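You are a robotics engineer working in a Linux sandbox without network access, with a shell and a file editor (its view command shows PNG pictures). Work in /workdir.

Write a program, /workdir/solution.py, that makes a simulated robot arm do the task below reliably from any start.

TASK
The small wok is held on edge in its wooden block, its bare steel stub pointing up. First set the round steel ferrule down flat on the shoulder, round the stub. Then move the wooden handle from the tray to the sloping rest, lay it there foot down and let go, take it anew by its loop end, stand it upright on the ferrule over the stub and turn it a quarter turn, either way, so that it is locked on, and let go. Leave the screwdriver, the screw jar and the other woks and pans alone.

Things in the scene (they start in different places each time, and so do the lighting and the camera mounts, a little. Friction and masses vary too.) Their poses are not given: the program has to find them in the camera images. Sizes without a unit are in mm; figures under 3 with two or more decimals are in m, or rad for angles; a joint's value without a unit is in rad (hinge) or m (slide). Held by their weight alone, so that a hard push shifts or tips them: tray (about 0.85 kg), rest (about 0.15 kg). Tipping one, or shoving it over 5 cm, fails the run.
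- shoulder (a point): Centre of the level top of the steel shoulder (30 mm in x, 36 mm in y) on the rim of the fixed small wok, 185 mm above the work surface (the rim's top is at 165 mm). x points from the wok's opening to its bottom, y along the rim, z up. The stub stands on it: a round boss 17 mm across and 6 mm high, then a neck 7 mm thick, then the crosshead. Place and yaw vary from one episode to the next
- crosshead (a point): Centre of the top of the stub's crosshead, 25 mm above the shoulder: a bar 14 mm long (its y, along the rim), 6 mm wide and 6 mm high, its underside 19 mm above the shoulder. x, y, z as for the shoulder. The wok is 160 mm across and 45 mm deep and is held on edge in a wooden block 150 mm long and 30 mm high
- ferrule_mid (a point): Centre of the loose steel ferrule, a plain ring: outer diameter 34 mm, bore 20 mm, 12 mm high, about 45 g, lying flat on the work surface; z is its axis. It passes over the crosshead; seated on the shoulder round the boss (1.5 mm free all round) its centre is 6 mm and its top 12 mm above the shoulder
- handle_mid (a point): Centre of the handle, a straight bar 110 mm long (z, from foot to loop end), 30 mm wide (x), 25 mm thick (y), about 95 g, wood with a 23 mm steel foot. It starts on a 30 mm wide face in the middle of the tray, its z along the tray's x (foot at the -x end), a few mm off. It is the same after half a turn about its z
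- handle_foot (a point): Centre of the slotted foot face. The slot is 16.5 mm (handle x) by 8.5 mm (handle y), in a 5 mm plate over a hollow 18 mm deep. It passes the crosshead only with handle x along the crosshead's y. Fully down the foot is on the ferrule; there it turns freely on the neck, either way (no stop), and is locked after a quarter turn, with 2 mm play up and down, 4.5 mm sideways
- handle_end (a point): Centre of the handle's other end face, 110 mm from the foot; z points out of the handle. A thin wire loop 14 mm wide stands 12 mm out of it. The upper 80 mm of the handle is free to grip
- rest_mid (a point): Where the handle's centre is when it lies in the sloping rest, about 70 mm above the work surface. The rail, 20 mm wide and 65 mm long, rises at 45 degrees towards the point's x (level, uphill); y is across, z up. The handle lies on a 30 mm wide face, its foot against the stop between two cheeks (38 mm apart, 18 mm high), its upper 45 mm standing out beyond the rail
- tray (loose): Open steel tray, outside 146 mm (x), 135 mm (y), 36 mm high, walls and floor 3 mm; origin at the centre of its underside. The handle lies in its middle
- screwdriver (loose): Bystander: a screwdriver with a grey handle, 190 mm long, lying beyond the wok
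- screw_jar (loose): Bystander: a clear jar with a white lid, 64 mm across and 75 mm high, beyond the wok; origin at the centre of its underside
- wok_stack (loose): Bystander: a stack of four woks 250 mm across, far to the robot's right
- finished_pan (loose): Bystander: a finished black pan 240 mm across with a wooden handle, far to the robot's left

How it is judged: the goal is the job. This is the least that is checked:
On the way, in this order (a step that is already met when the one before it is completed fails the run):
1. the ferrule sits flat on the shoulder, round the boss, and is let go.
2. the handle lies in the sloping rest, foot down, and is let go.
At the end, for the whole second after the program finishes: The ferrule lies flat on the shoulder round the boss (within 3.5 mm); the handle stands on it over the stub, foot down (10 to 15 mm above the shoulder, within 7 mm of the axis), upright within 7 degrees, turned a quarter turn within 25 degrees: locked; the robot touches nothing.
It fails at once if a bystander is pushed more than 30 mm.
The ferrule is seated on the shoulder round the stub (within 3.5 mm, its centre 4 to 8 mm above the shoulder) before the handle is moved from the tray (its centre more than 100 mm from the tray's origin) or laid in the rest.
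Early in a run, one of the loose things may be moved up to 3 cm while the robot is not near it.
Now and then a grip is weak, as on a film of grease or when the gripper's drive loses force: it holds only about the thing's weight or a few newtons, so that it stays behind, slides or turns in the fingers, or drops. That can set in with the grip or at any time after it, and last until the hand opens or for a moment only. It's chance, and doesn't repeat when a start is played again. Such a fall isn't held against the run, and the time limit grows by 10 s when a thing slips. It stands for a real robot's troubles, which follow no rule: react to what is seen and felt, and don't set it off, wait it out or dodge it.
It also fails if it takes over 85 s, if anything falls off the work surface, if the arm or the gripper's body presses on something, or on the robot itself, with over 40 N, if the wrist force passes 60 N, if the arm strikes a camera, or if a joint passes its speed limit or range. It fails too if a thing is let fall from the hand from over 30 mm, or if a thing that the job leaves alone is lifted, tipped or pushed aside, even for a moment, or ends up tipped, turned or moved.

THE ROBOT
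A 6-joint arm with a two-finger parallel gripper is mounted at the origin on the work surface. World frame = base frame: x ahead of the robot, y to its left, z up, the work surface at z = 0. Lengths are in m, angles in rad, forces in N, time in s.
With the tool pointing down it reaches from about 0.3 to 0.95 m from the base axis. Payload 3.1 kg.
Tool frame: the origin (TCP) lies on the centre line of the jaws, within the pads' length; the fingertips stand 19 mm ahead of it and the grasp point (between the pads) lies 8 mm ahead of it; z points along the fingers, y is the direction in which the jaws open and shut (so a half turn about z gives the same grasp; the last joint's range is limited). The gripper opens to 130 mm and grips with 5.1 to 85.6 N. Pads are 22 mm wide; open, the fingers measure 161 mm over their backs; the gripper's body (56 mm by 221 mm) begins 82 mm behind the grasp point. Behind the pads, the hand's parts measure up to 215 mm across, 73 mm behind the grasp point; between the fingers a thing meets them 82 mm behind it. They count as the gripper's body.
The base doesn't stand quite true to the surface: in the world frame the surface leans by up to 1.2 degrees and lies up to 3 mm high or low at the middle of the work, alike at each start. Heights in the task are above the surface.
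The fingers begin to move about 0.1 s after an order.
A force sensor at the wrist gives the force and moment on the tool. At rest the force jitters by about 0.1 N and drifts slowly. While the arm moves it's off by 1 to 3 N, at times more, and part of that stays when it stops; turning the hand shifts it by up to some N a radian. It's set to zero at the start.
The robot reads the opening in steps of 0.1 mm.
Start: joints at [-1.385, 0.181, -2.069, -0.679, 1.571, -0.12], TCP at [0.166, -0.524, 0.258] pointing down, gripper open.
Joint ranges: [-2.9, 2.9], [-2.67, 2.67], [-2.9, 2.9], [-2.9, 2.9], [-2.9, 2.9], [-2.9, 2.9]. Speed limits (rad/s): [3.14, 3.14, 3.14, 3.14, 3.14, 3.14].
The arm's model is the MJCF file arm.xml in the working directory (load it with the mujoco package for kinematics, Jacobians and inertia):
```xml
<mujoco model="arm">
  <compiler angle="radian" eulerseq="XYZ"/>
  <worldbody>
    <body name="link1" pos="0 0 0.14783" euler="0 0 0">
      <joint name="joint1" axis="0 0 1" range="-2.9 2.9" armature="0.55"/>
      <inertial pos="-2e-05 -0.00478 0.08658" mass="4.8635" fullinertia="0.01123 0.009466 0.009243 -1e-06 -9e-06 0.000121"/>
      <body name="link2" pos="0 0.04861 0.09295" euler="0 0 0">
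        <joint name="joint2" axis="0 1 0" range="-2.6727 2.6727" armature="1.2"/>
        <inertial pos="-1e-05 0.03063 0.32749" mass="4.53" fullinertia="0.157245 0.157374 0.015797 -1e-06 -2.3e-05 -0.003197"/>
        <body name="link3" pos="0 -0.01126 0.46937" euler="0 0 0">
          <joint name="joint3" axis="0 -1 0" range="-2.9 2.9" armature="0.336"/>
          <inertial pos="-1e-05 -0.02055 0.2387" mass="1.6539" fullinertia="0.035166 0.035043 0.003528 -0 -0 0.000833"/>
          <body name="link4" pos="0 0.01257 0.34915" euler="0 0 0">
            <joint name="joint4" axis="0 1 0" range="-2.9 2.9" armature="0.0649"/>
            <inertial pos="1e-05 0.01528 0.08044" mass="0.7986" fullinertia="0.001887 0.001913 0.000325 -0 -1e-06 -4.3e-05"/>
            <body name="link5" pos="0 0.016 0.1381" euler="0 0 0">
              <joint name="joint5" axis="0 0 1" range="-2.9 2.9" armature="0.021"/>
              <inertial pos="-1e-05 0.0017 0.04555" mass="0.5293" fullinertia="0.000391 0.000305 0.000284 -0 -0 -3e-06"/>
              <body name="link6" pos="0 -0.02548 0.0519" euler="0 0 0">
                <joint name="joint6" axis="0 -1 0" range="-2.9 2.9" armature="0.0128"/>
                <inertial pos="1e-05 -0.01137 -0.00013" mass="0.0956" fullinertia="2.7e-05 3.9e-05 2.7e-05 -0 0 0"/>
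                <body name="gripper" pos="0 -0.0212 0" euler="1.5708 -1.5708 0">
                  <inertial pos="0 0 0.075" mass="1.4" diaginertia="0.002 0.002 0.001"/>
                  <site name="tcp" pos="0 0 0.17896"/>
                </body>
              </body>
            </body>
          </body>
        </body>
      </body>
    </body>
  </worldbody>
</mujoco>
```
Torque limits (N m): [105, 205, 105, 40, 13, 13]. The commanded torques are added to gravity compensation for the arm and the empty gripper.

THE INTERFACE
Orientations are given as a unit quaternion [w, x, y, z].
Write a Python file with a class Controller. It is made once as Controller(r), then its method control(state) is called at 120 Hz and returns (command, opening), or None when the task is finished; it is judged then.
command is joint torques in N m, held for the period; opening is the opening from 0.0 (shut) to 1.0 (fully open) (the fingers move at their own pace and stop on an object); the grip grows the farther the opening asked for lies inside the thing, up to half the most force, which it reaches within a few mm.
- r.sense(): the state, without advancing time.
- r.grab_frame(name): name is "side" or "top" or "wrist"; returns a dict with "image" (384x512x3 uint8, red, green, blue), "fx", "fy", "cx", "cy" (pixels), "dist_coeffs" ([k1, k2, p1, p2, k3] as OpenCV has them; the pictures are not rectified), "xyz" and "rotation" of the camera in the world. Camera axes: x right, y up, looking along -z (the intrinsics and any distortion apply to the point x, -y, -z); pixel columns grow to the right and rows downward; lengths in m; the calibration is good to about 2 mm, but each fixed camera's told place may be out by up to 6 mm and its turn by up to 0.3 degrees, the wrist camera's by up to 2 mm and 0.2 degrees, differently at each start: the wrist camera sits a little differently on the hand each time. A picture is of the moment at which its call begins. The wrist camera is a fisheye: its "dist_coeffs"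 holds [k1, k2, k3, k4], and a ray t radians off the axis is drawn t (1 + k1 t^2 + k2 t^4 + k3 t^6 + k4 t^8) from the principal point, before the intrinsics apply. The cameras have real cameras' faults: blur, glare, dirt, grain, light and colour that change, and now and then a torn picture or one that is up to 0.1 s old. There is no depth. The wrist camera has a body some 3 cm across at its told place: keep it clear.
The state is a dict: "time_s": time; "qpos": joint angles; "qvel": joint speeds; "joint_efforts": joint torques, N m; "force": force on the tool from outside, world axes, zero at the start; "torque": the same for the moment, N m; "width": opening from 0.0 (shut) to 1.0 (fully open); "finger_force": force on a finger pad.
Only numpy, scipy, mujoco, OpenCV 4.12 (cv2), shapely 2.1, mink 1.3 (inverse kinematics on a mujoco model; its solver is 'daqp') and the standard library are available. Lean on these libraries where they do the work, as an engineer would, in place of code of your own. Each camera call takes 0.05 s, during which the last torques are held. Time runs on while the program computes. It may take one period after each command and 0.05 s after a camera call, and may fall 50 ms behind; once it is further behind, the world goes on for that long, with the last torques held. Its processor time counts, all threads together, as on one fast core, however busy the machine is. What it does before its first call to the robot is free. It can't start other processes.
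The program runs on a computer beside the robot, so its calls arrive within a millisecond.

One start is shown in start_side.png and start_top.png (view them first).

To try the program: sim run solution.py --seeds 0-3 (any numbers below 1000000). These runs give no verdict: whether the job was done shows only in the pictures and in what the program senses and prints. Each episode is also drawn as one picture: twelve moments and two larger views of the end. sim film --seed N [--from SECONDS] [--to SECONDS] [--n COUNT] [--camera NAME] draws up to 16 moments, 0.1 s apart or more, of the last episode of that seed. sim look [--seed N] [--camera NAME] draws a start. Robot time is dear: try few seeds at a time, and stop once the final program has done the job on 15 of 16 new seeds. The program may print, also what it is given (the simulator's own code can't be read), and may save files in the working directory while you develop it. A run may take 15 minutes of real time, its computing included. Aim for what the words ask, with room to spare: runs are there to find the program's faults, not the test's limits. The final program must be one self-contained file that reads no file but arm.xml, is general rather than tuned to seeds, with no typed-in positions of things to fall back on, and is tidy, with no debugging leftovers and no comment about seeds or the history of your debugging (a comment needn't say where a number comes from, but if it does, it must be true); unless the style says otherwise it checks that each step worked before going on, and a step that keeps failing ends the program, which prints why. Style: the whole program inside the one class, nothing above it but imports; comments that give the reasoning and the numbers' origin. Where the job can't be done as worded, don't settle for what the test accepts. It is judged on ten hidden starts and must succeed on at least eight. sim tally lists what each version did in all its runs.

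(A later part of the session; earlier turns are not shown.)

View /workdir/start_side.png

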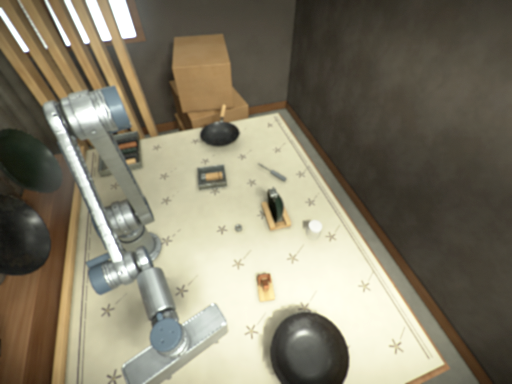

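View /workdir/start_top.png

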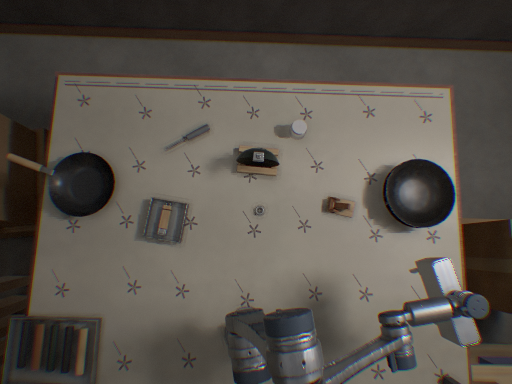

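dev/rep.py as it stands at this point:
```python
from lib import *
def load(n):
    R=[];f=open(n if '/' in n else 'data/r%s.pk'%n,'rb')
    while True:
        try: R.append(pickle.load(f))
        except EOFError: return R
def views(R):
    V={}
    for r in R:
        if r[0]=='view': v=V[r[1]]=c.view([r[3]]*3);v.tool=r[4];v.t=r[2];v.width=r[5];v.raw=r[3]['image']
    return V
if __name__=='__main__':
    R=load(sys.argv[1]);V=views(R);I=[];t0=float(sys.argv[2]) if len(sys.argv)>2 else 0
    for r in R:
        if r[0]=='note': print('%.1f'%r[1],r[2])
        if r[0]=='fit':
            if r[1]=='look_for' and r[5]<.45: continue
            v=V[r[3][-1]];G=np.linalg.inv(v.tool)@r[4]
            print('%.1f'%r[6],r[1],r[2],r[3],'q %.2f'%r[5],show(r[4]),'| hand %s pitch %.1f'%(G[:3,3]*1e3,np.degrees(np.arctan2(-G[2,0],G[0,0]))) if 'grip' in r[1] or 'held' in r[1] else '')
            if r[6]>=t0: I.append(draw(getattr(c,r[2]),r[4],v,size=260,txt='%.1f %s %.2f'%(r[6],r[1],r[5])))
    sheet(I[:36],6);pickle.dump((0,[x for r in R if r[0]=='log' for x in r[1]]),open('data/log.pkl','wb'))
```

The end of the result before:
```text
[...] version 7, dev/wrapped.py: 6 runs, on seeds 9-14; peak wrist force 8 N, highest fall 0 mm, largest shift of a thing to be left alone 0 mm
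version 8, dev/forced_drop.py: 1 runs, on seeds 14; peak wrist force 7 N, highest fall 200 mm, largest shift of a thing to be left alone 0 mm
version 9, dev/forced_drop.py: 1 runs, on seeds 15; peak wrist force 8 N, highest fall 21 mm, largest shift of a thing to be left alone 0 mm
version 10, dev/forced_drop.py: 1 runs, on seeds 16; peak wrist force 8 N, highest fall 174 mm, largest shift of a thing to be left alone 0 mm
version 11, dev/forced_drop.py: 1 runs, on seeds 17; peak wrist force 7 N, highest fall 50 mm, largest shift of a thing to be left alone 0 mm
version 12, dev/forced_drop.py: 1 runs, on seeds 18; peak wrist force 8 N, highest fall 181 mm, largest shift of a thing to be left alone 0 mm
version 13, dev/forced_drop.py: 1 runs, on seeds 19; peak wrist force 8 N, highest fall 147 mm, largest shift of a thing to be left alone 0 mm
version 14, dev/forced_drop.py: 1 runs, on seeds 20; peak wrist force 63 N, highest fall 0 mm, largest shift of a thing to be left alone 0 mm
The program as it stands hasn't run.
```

```bash
cd /workdir && cat -n solution.py | sed -n '972,$p'; cat dev/lib.py
```

```bash
cd /workdir && python dev/rep.py 4850; ls pics | grep 20
```

View /workdir/m.png

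```text
   972	            for i, s1, s2 in itertools.product(range(3 if edges else 0), (-1, 1), (-1, 1)):
   973	                j, k = (i + 1) % 3, (i + 2) % 3
   974	                n1, n2, reach = s1 * rotation[:, j], s2 * rotation[:, k], half[i] - radius - 1
   975	                for a in np.linspace(-reach, reach, min(20, int(2 * reach / step) + 1)):
   976	                    point = middle + a * rotation[:, i] + half[j] * n1 + half[k] * n2
   977	                    if boxes_at(point) == 1:  # where two boxes meet there is no edge
   978	                        rows.append(np.r_[point, rotation[:, i], n1, n2, radius, edges == 2, 0])
   979	        if bowl:
   980	            spec.add_mesh(name="bowl", uservert=np.ravel(bowl) / 1e3)
   981	            spec.worldbody.add_geom(type=mujoco.mjtGeom.mjGEOM_MESH, meshname="bowl")
   982	            paint.append(self.BLACK)
   983	        model = spec.compile()
   984	        data, rows = mujoco.MjData(model), np.reshape(rows, (-1, 15))
   985	        mujoco.mj_forward(model, data)
   986	        traits = dict(headings=range(0, 360, 10), shading=1.0, candidates=3, reach=0.008, twists=(-6, 0, 6),
   987	                      flips=(0,), least=0.45, foot=None) | traits
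   988	        return SimpleNamespace(
   989	            model=model, data=data, paint=np.float32(paint + [self.CLOTH]), point=rows[:, :3] / 1e3,
   990	            tangent=rows[:, 3:6], n1=rows[:, 6:9], n2=rows[:, 9:12], radius=rows[:, 12:13] / 1e3,
   991	            crease=rows[:, 13] > 0, polarity=rows[:, 14], **traits)
   992	
   993	    @staticmethod
   994	    def cast(shape, eye, points):
   995	        """For rays from the eye to the points: the geom hit (-1: none) and how far past the point."""
   996	        length = np.linalg.norm(points - eye, axis=1)
   997	        geom, distance = np.zeros(len(points), np.int32), np.zeros(len(points))
   998	        mujoco.mj_multiRay(shape.model, shape.data, eye, ((points - eye) / length[:, None]).ravel(),
   999	                           None, True, -1, geom, distance, None, len(points), 10.0)
  1000	        return geom, np.where(geom < 0, np.inf, distance - length)
  1001	
  1002	    # ------------------------------------------------------------------ vision
  1003	
  1004	    def look(self, camera="wrist"):
  1005	        """A still picture. The median of three drops a torn one and thins the grain."""
  1006	        yield from self.settle()
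  1007	        self.coasting = True
  1008	        yield
  1009	        shots = [self.robot.grab_frame(camera)]
  1010	        tool = self.tool(self.robot.sense()["qpos"])
  1011	        shots += [self.robot.grab_frame(camera) for _ in range(2)]
  1012	        self.coasting = False
  1013	        view = self.view(shots)
  1014	        view.tool = tool
  1015	        return view
  1016	
  1017	    def view(self, shots):
  1018	        a, b, c = (shot["image"] for shot in shots)
  1019	        image, shot = np.float32(np.maximum(np.minimum(a, b), np.minimum(np.maximum(a, b), c))), shots[1]
  1020	        middle = np.s_[60:230:2, 130:380:2]  # mostly cloth
  1021	        image = cv2.GaussianBlur(image / np.percentile(image[middle], 70), (0, 0), 0.6)
  1022	        gx, gy = (cv2.Sobel(image, -1, *order, scale=1 / 8) for order in ((1, 0), (0, 1)))
  1023	        xx, xy, yy = (cv2.transform(product, np.ones((1, 3))) for product in (gx * gx, gx * gy, gy * gy))
  1024	        faint = max(0.05, 3 * np.sqrt(np.median((xx + yy)[middle])))
  1025	        # Twice the gradient's angle, as a vector that is of length 1 on the crest of a clear edge.
  1026	        slant = np.dstack([xx - yy, 2 * xy]) / (cv2.dilate(xx + yy, np.ones((3, 3))) + faint ** 2)[..., None]
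  1027	        rotation = Rotation.from_quat(shot["rotation"], scalar_first=True).as_matrix() * [1, -1, -1]
  1028	        fisheye = len(shot["dist_coeffs"]) == 4
  1029	        return SimpleNamespace(
  1030	            image=image, slant=slant, faint=faint, pose=self.frame(shot["xyz"], rotation), fisheye=fisheye,
  1031	            focal=np.array([shot["fx"], shot["fy"]]), centre=np.array([shot["cx"], shot["cy"]]),
  1032	            k=np.array(shot["dist_coeffs"], float), last_row=self.BLIND_ROW if fisheye else len(image))
  1033	
  1034	    @staticmethod
  1035	    def project(view, points):
  1036	        rays = (points - view.pose[:3, 3]) @ view.pose[:3, :3]
  1037	        if view.fisheye:
  1038	            radius = np.hypot(rays[..., 0], rays[..., 1]) + 1e-12
  1039	            t = np.arctan2(radius, rays[..., 2])
  1040	            flat = rays[..., :2] * (t * np.polyval([*view.k[::-1], 1], t * t) / radius)[..., None]
  1041	        else:
  1042	            flat = cv2.projectPoints(rays.reshape(-1, 3), np.zeros(3), np.zeros(3), np.eye(3), view.k)[0]
  1043	        return flat.reshape(*rays.shape[:-1], 2) * view.focal + view.centre
  1044	
  1045	    @staticmethod
  1046	    def sample(image, pixels):
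  1047	        return cv2.remap(image, np.float32(pixels), None, cv2.INTER_LINEAR, borderMode=cv2.BORDER_REPLICATE)
  1048	
  1049	    @staticmethod
  1050	    def redness(colour):
  1051	        return 3 * (colour[..., 0] - colour[..., 2]) / (colour[..., 0] + colour[..., 2] + 0.2)
  1052	
  1053	    def spot(self, shape, view, centre, extent, taken, count):
  1054	        """Template search for a thing lying on the surface: rough (match, pose) pairs, best first."""
  1055	        cell, level = 0.003, 0.6 * shape.height + 0.008
  1056	
  1057	        def grid(half):
  1058	            x, y = (centre[i] + cell * np.arange(-int(half[i] / cell), int(half[i] / cell) + 1) for i in (0, 1))
  1059	            return np.stack(np.broadcast_arrays(x[:, None], y, level), axis=-1)
  1060	
  1061	        plan = grid(np.add(extent, shape.size))
  1062	        pixels = self.project(view, plan)
  1063	        colour = self.sample(view.image, pixels) + 0.03
  1064	        seen = pixels[..., 1] < view.last_row
  1065	        colour /= np.median(colour[seen], axis=0)
  1066	        colour[~seen] = 1
  1067	        looks = np.dstack([shape.shading * np.log(colour.mean(2)).clip(-1.5, 0.3), self.redness(colour).clip(-0.3, 0.9)])
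  1068	        patch, scores = grid((shape.size, shape.size)), []
  1069	        origin = np.array([*centre, shape.height])
  1070	        for heading in np.radians(shape.headings):
  1071	            rotation = self.turn("z", heading)
  1072	            geom, _ = self.cast(shape, (view.pose[:3, 3] - origin) @ rotation, (patch.reshape(-1, 3) - origin) @ rotation)
  1073	            template = (shape.paint[geom] * np.float32([shape.shading, 1])).reshape(*patch.shape[:2], 2)
  1074	            scores.append(cv2.matchTemplate(looks, cv2.GaussianBlur(template, (0, 0), 0.8), cv2.TM_CCOEFF_NORMED))
  1075	        best, which, found = np.max(scores, axis=0), np.argmax(scores, axis=0), []
  1076	        places = plan[len(patch) // 2:, len(patch) // 2:, :2][:best.shape[0], :best.shape[1]]
  1077	        for pose, radius in taken:
  1078	            best[np.linalg.norm(places - pose[:2, 3], axis=2) < radius] = -1
  1079	        for _ in range(count):
  1080	            i, j = np.unravel_index(best.argmax(), best.shape)
  1081	            rotation = self.turn("z", np.radians(shape.headings[which[i, j]]))
  1082	            found.append((best[i, j], self.frame([*places[i, j], shape.height], rotation)))
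  1083	            cv2.circle(best, (int(j), int(i)), 8, -1.0, -1)
  1084	        return found
  1085	
  1086	    def outline(self, shape, pose, view):
  1087	        """The visible edge points: in the world, in pixels, their direction, and pixels per mm."""
  1088	        rotation, position = pose[:3, :3], pose[:3, 3]
  1089	        eye = (view.pose[:3, 3] - position) @ rotation
  1090	        sight = eye - shape.point
  1091	        sight /= np.linalg.norm(sight, axis=1, keepdims=True)
  1092	        f1, f2 = (sight * shape.n1).sum(1), (sight * shape.n2).sum(1)
  1093	        keep = (f1 * f2 < 0) | (shape.crease & (np.minimum(f1, f2) > 0.15))
  1094	        keep[keep] = self.cast(shape, eye, (shape.point + 2e-4 * (shape.n1 + shape.n2))[keep])[1] > -5e-4
  1095	        # A rounded edge is seen where the line of sight grazes it.
  1096	        out = abs(f2)[:, None] * shape.n1 + abs(f1)[:, None] * shape.n2
  1097	        out /= np.linalg.norm(out, axis=1, keepdims=True) + 1e-9
  1098	        points = (shape.point + shape.radius * (out - shape.n1 - shape.n2))[keep] @ rotation.T + position
  1099	        pixels = self.project(view, points)
  1100	        along = self.project(view, points + 1e-3 * shape.tangent[keep] @ rotation.T) - pixels
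  1101	        length = np.linalg.norm(along, axis=1) + 1e-9
  1102	        free = pixels[:, 1] < view.last_row
  1103	        return points[free], pixels[free], (along / length[:, None])[free], length[free], shape.polarity[keep][free]
  1104	
  1105	    def scan(self, shape, poses, shifts, views):
  1106	        """Scores every pose at every shift by how the pictures' edges run along its outline.
  1107	
  1108	        Returns the poses, each at its best shift, best first.
  1109	        """
  1110	        found = []
  1111	        for pose in poses:
  1112	            scores = np.zeros(len(shifts))
  1113	            for view in views:
  1114	                points, _, along, length, _ = self.outline(shape, pose, view)
  1115	                if len(points) >= 8:
  1116	                    slant = np.c_[along[:, 1] ** 2 - along[:, 0] ** 2, -2 * along[:, 0] * along[:, 1]]
  1117	                    seen = self.sample(view.slant, self.project(view, points + shifts[:, None]))
  1118	                    scores += ((seen * slant).sum(2) - 0.1) @ length
  1119	            found.append((scores.max(), self.frame(pose[:3, 3] + shifts[scores.argmax()], pose[:3, :3])))
  1120	        return [pose for _, pose in sorted(found, key=lambda pair: -pair[0])]
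  1121	
  1122	    @staticmethod
  1123	    def on_surface(height=0.005, tilt=0.005, yaw=0.2):
  1124	        """How far a fit may stray for a thing that lies level: x, y, z, roll, pitch, yaw."""
  1125	        return [0.01, 0.01, height, tilt, tilt, yaw]
  1126	
  1127	    def match(self, shape, guess, view, reach, twists, height=0.004):
  1128	        """The best fit within `reach` (or reach along, across) of a guess, at twists in degrees."""
  1129	        spans = [(-far, far, 0.002) for far in np.broadcast_to(reach, 2)]
  1130	        shifts = self.shifts(self.turn("z", self.heading(guess)), *spans, (0, 0, 1))
  1131	        poses = [self.frame(guess[:3, 3], self.turn("z", a) @ guess[:3, :3]) for a in np.radians(twists)]
  1132	        return self.best_fit(shape, self.scan(shape, poses, shifts, [view])[:2], [view], self.on_surface(height))
  1133	
  1134	    def fit(self, shape, start, views, spread, reaches=(3, 2, 1.5, 1.5)):
  1135	        """Pulls an outline onto the nearest edges, looking `reaches` pixels far in turn.
  1136	
  1137	        `spread` weighs the start, as standard deviations along and about the thing's axes.
  1138	        Returns the pose and the share of the outline that then lies on an edge.
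  1139	        """
  1140	        pose, trust = start, np.array(spread, float) ** -2
  1141	        for reach in reaches:
  1142	            parts = [self.edge_gaps(shape, pose, view, reach) for view in views]
  1143	            if not any(parts):
  1144	                return pose, 0.0
  1145	            jac, gap, weight, length = map(np.concatenate, zip(*filter(None, parts)))
  1146	            back = np.linalg.inv(pose) @ start
  1147	            back, x = np.r_[back[:3, 3], Rotation.from_matrix(back[:3, :3]).as_rotvec()], np.zeros(6)
  1148	            for _ in range(5):  # least squares, reweighted so that stray edges count little
  1149	                w = weight * length / (1 + ((gap - jac @ x) / (0.35 * reach)) ** 2)
  1150	                x = np.linalg.solve((jac.T * w) @ jac + np.diag(trust), (jac.T * w) @ gap + trust * back)
  1151	            pose = pose @ self.frame(x[:3], Rotation.from_rotvec(x[3:]).as_matrix())
  1152	        return pose, (weight * (abs(gap - jac @ x) < 0.8)) @ length / length.sum()
  1153	
  1154	    def best_fit(self, shape, starts, views, spread, reaches=(3, 2, 1.5, 1.5)):
  1155	        """Fits from each start; returns the pose, share and evidence of the most evident fit.
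  1156	
  1157	        Evidence is the length of outline on edges less what chance would give. Unlike the
  1158	        share, it does not favour poses that show little of the thing.
  1159	        """
  1160	        found = []
  1161	        for start in starts:
  1162	            pose, share = self.fit(shape, start, views, spread, reaches)
  1163	            parts = filter(None, (self.edge_gaps(shape, pose, view, 1.5) for view in views))
  1164	            evidence = sum((weight * np.exp(-2 * gap ** 2) - 0.25) @ length for _, gap, weight, length in parts)
  1165	            found.append((pose, share, evidence))
  1166	        return max(found, key=lambda fit: fit[2])
  1167	
  1168	    @staticmethod
  1169	    def prefer(likely, other, margin=0.2):
  1170	        """The likely fit, unless the other has clearly more evidence."""
  1171	        return other if other[2] - likely[2] > margin * (abs(likely[2]) + 15) else likely
  1172	
  1173	    def edge_gaps(self, shape, pose, view, reach):
  1174	        """Per outline point: the Jacobian and size of its gap to an edge, and two weights."""
  1175	        points, pixels, along, length, polarity = self.outline(shape, pose, view)
  1176	        if len(points) < 8:
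  1177	            return None
  1178	        normal, offsets = along[:, ::-1] * [1, -1], np.arange(-reach - 1, reach + 1.01, 0.5)
  1179	        line = pixels[:, None] + offsets[:, None] * normal[:, None]
  1180	        profile = sum(self.sample(view.image, line + a * along[:, None]) for a in (-1, 0, 1)) / 3
  1181	        change = profile[:, 2:] - profile[:, :-2]
  1182	        slope = np.linalg.norm(change, axis=2) * (change.sum(2) * polarity[:, None] >= 0)
  1183	        inner = slope[:, 1:-1]
  1184	        crests = inner * (inner >= slope[:, :-2]) * (inner > slope[:, 2:])
  1185	        i, best = np.arange(len(points)), (crests * np.exp(-0.5 * (offsets[2:-2] / reach) ** 2)).argmax(1)
  1186	        a, b, c = (slope[i, best + j] for j in range(3))
  1187	        gap = offsets[best + 2] + 0.25 * np.clip((a - c) / np.minimum(a - 2 * b + c, -1e-9), -1, 1)
  1188	        axes = pose[:3, :3].T[:, None]
  1189	        moves = np.concatenate([axes + 0 * points, np.cross(axes, points - pose[:3, 3])])
  1190	        jac = ((self.project(view, points + 1e-5 * moves) - pixels) * normal).sum(2).T / 1e-5
  1191	        strength = crests[i, best] ** 2
  1192	        return jac, gap, strength / (strength + view.faint ** 2), length
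import sys,pickle,time,glob;sys.path.insert(0,'/workdir')
import numpy as np,cv2
from scipy.spatial.transform import Rotation
from solution import Controller
np.set_printoptions(precision=1,suppress=True,linewidth=200)
c=Controller(None)
def show(P): return '%s %s'%(P[:3,3]*1e3,Rotation.from_matrix(P[:3,:3]).as_euler('xyz',degrees=True))
def draw(shape,pose,view,size=300,h=None,txt=''):
    pts,px=c.outline(shape,pose,view)[:2]
    if len(px)==0: return np.zeros((size,size,3),'u1')
    m=np.round((px.max(0)+px.min(0))/2);h=h or int(np.ptp(px,axis=0).max()/2+10)
    im=cv2.resize(cv2.getRectSubPix(np.uint8(np.clip(view.image*170,0,255)),(2*h+1,2*h+1),tuple(m))[:,:,::-1],(size,size),interpolation=cv2.INTER_CUBIC)
    for p in (px-m+h+.5)*size/(2*h+1)-.5: cv2.circle(im,tuple(np.int32(p*8)),5,(0,0,255),-1,cv2.LINE_AA,3)
    cv2.putText(im,txt,(3,14),0,.5,(0,255,255));return im
def sheet(I,n=5,name='m.png'):
    I=list(I)
    while len(I)%n: I.append(I[0]*0)
    cv2.imwrite(name,np.vstack([np.hstack(I[i:i+n]) for i in range(0,len(I),n)]))
```

```text
3.4 measure_stub wok_shape [1] q 0.81 [598.5  27.4 185. ] [ 0.  -0.   2.5] 
6.1 measure_stub wok_shape [1, 2, 3, 4] q 0.81 [598.6  27.4 184.9] [ 0.  -0.2  1.3] 
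7.5 look_for ring [5] q 0.70 [ 432.7 -109.6    5.2] [-0.  0. -0.] 
8.4 pick_ferrule ring [5, 6] q 0.53 [ 426.9 -110.9  -11. ] [0.  0.  1.3] 
film_20_10.png
film_20_11.png
film_20_12.png
film_20_13.png
film_20_14.png
film_20_9.png
film_27_20.png
part_0_20.png
```

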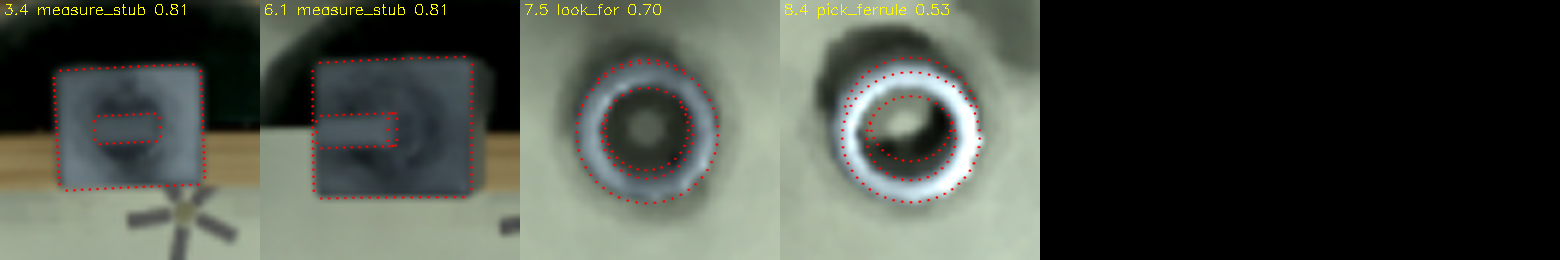

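```bash
cd /workdir && cat > dev/t20.py <<'E'
from rep import *
R=load('4850');V=views(R);F=[r for r in R if r[0]=='fit' and r[2]=='ring' and r[5]>.45]
I=[]
for f in F:
    for k in (5,6): I.append(draw(c.ring,f[4],V[k],size=380,h=32,txt='%d z %.1f'%(k,f[4][2,3]*1e3)))
for k in (5,6): print(V[k].t,show(V[k].pose),show(V[k].tool))
sheet(I,4)
p=F[0][4]
for dz in np.arange(-.012,.013,.003):
    r=c.best_fit(c.ring,[c.frame(p[:3,3]+[0,0,dz],p[:3,:3])],[V[5],V[6]],c.on_surface(yaw=1e-4));print(dz,show(r[0]),r[1:])
r=c.match(c.ring,p,V[6],.02,[0],height=.001);print(show(r[0]),r[1:])
E
python dev/t20.py
```

View /workdir/m.png

```text
7.5417 [ 454.3 -105.9  245.6] [166.4  -0.1 -88.8] [ 384.6 -106.8   85.9] [180.    0.1   1.2]
8.4333 [ 501.9 -109.1  212.9] [166.4  -0.2 -88.7] [ 432.3 -110.2   53.2] [179.9   0.1   1.3]
-0.012 [ 432.1 -109.8    0.8] [-0.  0. -0.] (np.float64(0.6617402288230111), np.float64(42.01755957104412))
-0.009000000000000001 [ 432.2 -109.6    1.6] [-0.  0. -0.] (np.float64(0.6534052791315841), np.float64(44.09204440788828))
-0.006000000000000002 [ 432.3 -109.6    2.1] [-0.  0. -0.] (np.float64(0.6660254542745672), np.float64(44.02656991163745))
-0.0030000000000000027 [ 432.4 -109.5    2.6] [-0.  0. -0.] (np.float64(0.6532311485238351), np.float64(44.34295881018727))
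-3.469446951953614e-18 [ 432.5 -109.4    3. ] [-0.  0. -0.] (np.float64(0.657462031830522), np.float64(44.728246775588545))
0.0029999999999999957 [ 432.6 -109.5    3.4] [-0.  0. -0.] (np.float64(0.6616013082517084), np.float64(43.330492528490296))
0.005999999999999995 [ 432.7 -109.5    3.8] [-0.  0. -0.] (np.float64(0.6618651540537963), np.float64(43.2991210520924))
0.008999999999999994 [ 433.  -110.    17.6] [-0.   0.1 -0. ] (np.float64(0.5925680992795893), np.float64(35.05048047712655))
0.011999999999999993 [ 432.5 -110.    17.2] [ 0.  0. -0.] (np.float64(0.5738831564456913), np.float64(35.37487874633017))
[ 433.2 -109.6    5. ] [-0.  0. -0.] (np.float64(0.6380156694977412), np.float64(21.189844492784122))
```

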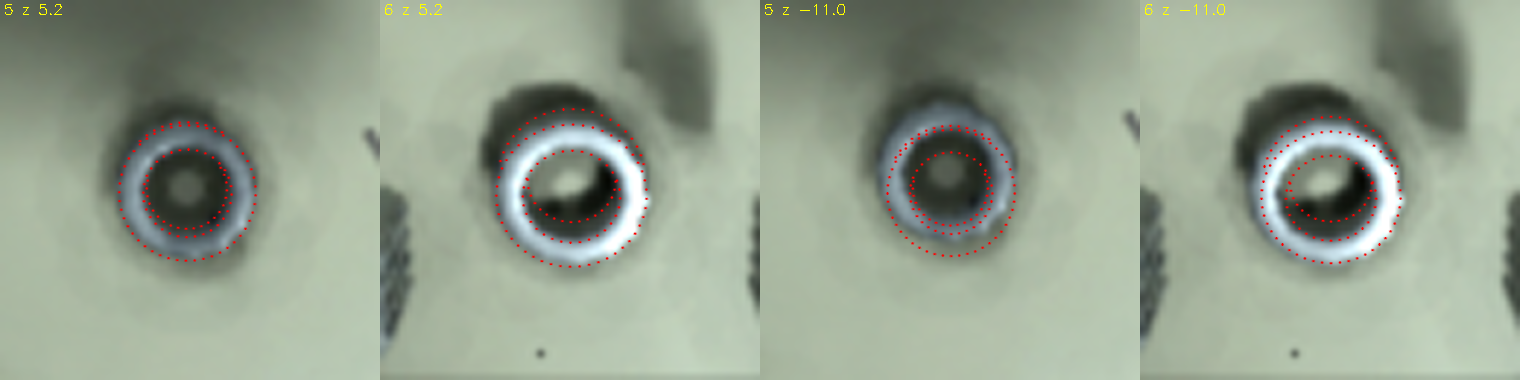

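```bash
cd /workdir && cat > dev/t21.py <<'E'
from rep import *
ids='7151 0227 4306 3952 7690 8902 2114 2066 4188 9978 9558 2862 0280 8837 3516 7973 7301 6398 8342 4850'.split()
for n in ids:
    R=load(n);V=views(R);F=[r for r in R if r[0]=='fit']
    for who,nm,h in (('pick_ferrule','ring',.006),('measure_rest','rest_shape',.07),('pick_handle','flat_handle',.0155)):
        f=[r for r in F if r[1]==who and len(r[3])==2][:1]
        if not f: continue
        f=f[0];vs=[V[k] for k in f[3]]
        g=max([r for r in F if r[1] in('look_for','find') and r[3]==[f[3][0]] and r[2]==nm and np.linalg.norm(r[4][:2,3]-f[4][:2,3])<.012 and r[4][:3,0]@f[4][:3,0]>(.9 if nm!='ring' else -2)] or [f],key=lambda r:r[5])
        p=g[4];surf=-2.6-13.5*p[1,3]+5*(p[0,3]-.435)+h*1e3
        t=time.time();r=c.best_fit(getattr(c,nm),[c.frame(p[:3,3]+[0,0,dz],p[:3,:3]) for dz in np.arange(-.006,.007,.003)],vs,c.on_surface(yaw=1e-4 if nm=='ring' else .2));t=time.time()-t
        print(n,'%-12s'%nm,'first %.1f old %.1f q%.2f new %.1f q%.2f'%(p[2,3]*1e3-surf,f[4][2,3]*1e3-surf,f[5],r[0][2,3]*1e3-surf,r[1]),(r[0]-f[4])[:2,3]*1e3,'%.2fs'%t)
E
python dev/t21.py | sort -k2,2 -s
```

```text
7151 flat_handle  first -1.3 old -0.2 q0.85 new -0.3 q0.80 [0.4 0.1] 0.04s
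0227 flat_handle  first -3.4 old -0.7 q0.77 new -0.4 q0.73 [ 0.1 -0.1] 0.04s
4306 flat_handle  first -4.7 old -1.2 q0.89 new -0.6 q0.83 [ 0.3 -0.1] 0.04s
3952 flat_handle  first -2.5 old -1.9 q0.83 new -1.6 q0.81 [ 0.2 -0. ] 0.04s
7690 flat_handle  first -1.9 old -0.7 q0.80 new -1.0 q0.81 [0.1 0. ] 0.04s
8902 flat_handle  first 0.4 old 0.2 q0.78 new 0.1 q0.73 [ 0.2 -0.1] 0.04s
2114 flat_handle  first -1.8 old -1.1 q0.86 new -1.0 q0.85 [0.1 0.1] 0.04s
2066 flat_handle  first -1.2 old -0.4 q0.79 new -0.4 q0.79 [ 0.1 -0.2] 0.04s
4188 flat_handle  first -1.4 old -0.8 q0.74 new -0.8 q0.73 [ 0. -0.] 0.04s
9978 flat_handle  first -2.4 old -1.5 q0.80 new -1.4 q0.80 [0. 0.] 0.04s
9558 flat_handle  first -1.6 old -0.5 q0.68 new -0.5 q0.69 [-0.  0.] 0.04s
2862 flat_handle  first -0.7 old -0.3 q0.83 new -0.3 q0.83 [0. 0.] 0.04s
0280 flat_handle  first -0.3 old -1.3 q0.84 new -1.1 q0.84 [ 0.1 -0. ] 0.04s
8837 flat_handle  first -1.7 old -0.5 q0.78 new -0.5 q0.77 [ 0. -0.] 0.04s
3516 flat_handle  first -0.8 old -0.2 q0.84 new -0.1 q0.84 [0. 0.] 0.04s
7973 flat_handle  first -0.8 old -0.5 q0.76 new -0.4 q0.74 [ 0. -0.] 0.04s
7301 flat_handle  first -0.2 old -0.7 q0.80 new -0.7 q0.80 [0. 0.] 0.04s
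6398 flat_handle  first 1.0 old 0.3 q0.78 new 0.3 q0.78 [ 0. -0.] 0.04s
8342 flat_handle  first -2.2 old -1.5 q0.68 new -1.6 q0.68 [-0. -0.] 0.04s
7151 rest_shape   first 1.1 old 1.7 q0.74 new 1.8 q0.75 [ 0. -0.] 0.04s
0227 rest_shape   first 0.5 old 1.2 q0.71 new 1.0 q0.70 [-0.  0.] 0.04s
4306 rest_shape   first 1.0 old 2.0 q0.73 new 2.3 q0.75 [ 0. -0.] 0.04s
3952 rest_shape   first 0.2 old 0.9 q0.69 new 0.8 q0.73 [ 0.1 -0. ] 0.04s
7690 rest_shape   first 0.9 old 0.5 q0.76 new 0.6 q0.76 [-0.  0.] 0.04s
8902 rest_shape   first 2.7 old 3.4 q0.61 new 2.8 q0.64 [ 0. -0.] 0.04s
2114 rest_shape   first 1.2 old 1.5 q0.77 new 1.7 q0.77 [-0.  0.] 0.04s
2066 rest_shape   first 1.5 old 1.9 q0.77 new 2.0 q0.77 [ 0. -0.] 0.04s
4188 rest_shape   first 2.0 old 2.2 q0.68 new 2.5 q0.68 [-0.  0.] 0.04s
9978 rest_shape   first 0.2 old 0.3 q0.75 new 0.3 q0.75 [ 0. -0.] 0.04s
9558 rest_shape   first 1.4 old 1.9 q0.76 new 1.8 q0.76 [-0.  0.] 0.04s
2862 rest_shape   first 2.3 old 3.0 q0.74 new 3.3 q0.59 [-1.7 -4. ] 0.04s
0280 rest_shape   first 2.3 old 2.5 q0.75 new 2.8 q0.75 [-0.  0.] 0.04s
8837 rest_shape   first 1.2 old 1.4 q0.70 new 1.7 q0.70 [-0.  0.] 0.04s
3516 rest_shape   first 3.5 old 2.9 q0.73 new 3.0 q0.74 [-0. -0.] 0.04s
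7973 rest_shape   first 4.2 old 3.5 q0.70 new 3.5 q0.69 [ 0. -0.] 0.04s
7301 rest_shape   first 2.6 old 3.1 q0.73 new 3.3 q0.73 [-0.  0.] 0.04s
6398 rest_shape   first 2.3 old 3.7 q0.64 new 3.1 q0.63 [0.1 0. ] 0.04s
8342 rest_shape   first 1.1 old 1.5 q0.74 new 1.4 q0.74 [ 0. -0.] 0.04s
7151 ring         first 2.5 old -1.0 q0.75 new -0.6 q0.65 [0.1 0.1] 0.03s
0227 ring         first 3.6 old 1.0 q0.73 new 1.3 q0.73 [ 0.1 -0. ] 0.03s
4306 ring         first 0.8 old -1.6 q0.76 new -0.6 q0.73 [ 0.2 -0.1] 0.03s
3952 ring         first -1.8 old -4.6 q0.69 new -3.7 q0.72 [0.  0.1] 0.03s
7690 ring         first 2.0 old 0.5 q0.74 new 0.3 q0.72 [-0.1  0. ] 0.03s
8902 ring         first -1.1 old -0.8 q0.59 new 1.2 q0.69 [ 0.1 -0.1] 0.03s
2114 ring         first 1.8 old -0.6 q0.73 new 0.2 q0.75 [0.1 0.1] 0.03s
2066 ring         first 1.0 old 0.2 q0.68 new 0.2 q0.67 [-0.  0.] 0.03s
4188 ring         first 0.3 old -0.0 q0.65 new -0.8 q0.66 [-0.2 -0. ] 0.03s
9978 ring         first 5.7 old -0.5 q0.66 new 11.4 q0.69 [-0.6  0. ] 0.03s
9558 ring         first 0.9 old -0.4 q0.62 new -0.2 q0.63 [ 0. -0.] 0.03s
2862 ring         first 0.7 old 1.2 q0.75 new 1.2 q0.76 [-0.  0.] 0.03s
0280 ring         first 0.5 old 1.4 q0.75 new 1.9 q0.75 [ 0.1 -0. ] 0.03s
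8837 ring         first 1.3 old -0.4 q0.78 new -0.9 q0.78 [-0.1 -0.1] 0.03s
3516 ring         first -0.9 old -0.0 q0.72 new 0.3 q0.71 [0.1 0. ] 0.03s
7973 ring         first -0.1 old 1.0 q0.61 new 0.5 q0.60 [-0.2  0.1] 0.03s
7301 ring         first 4.1 old 2.8 q0.75 new 3.4 q0.73 [0. 0.] 0.03s
6398 ring         first 0.2 old 0.4 q0.66 new -0.1 q0.67 [-0.1  0.1] 0.03s
8342 ring         first 2.2 old -0.2 q0.69 new -0.5 q0.67 [-0.  0.] 0.03s
4850 ring         first 0.4 old -15.9 q0.53 new -1.9 q0.66 [5.6 1.5] 0.03s
```

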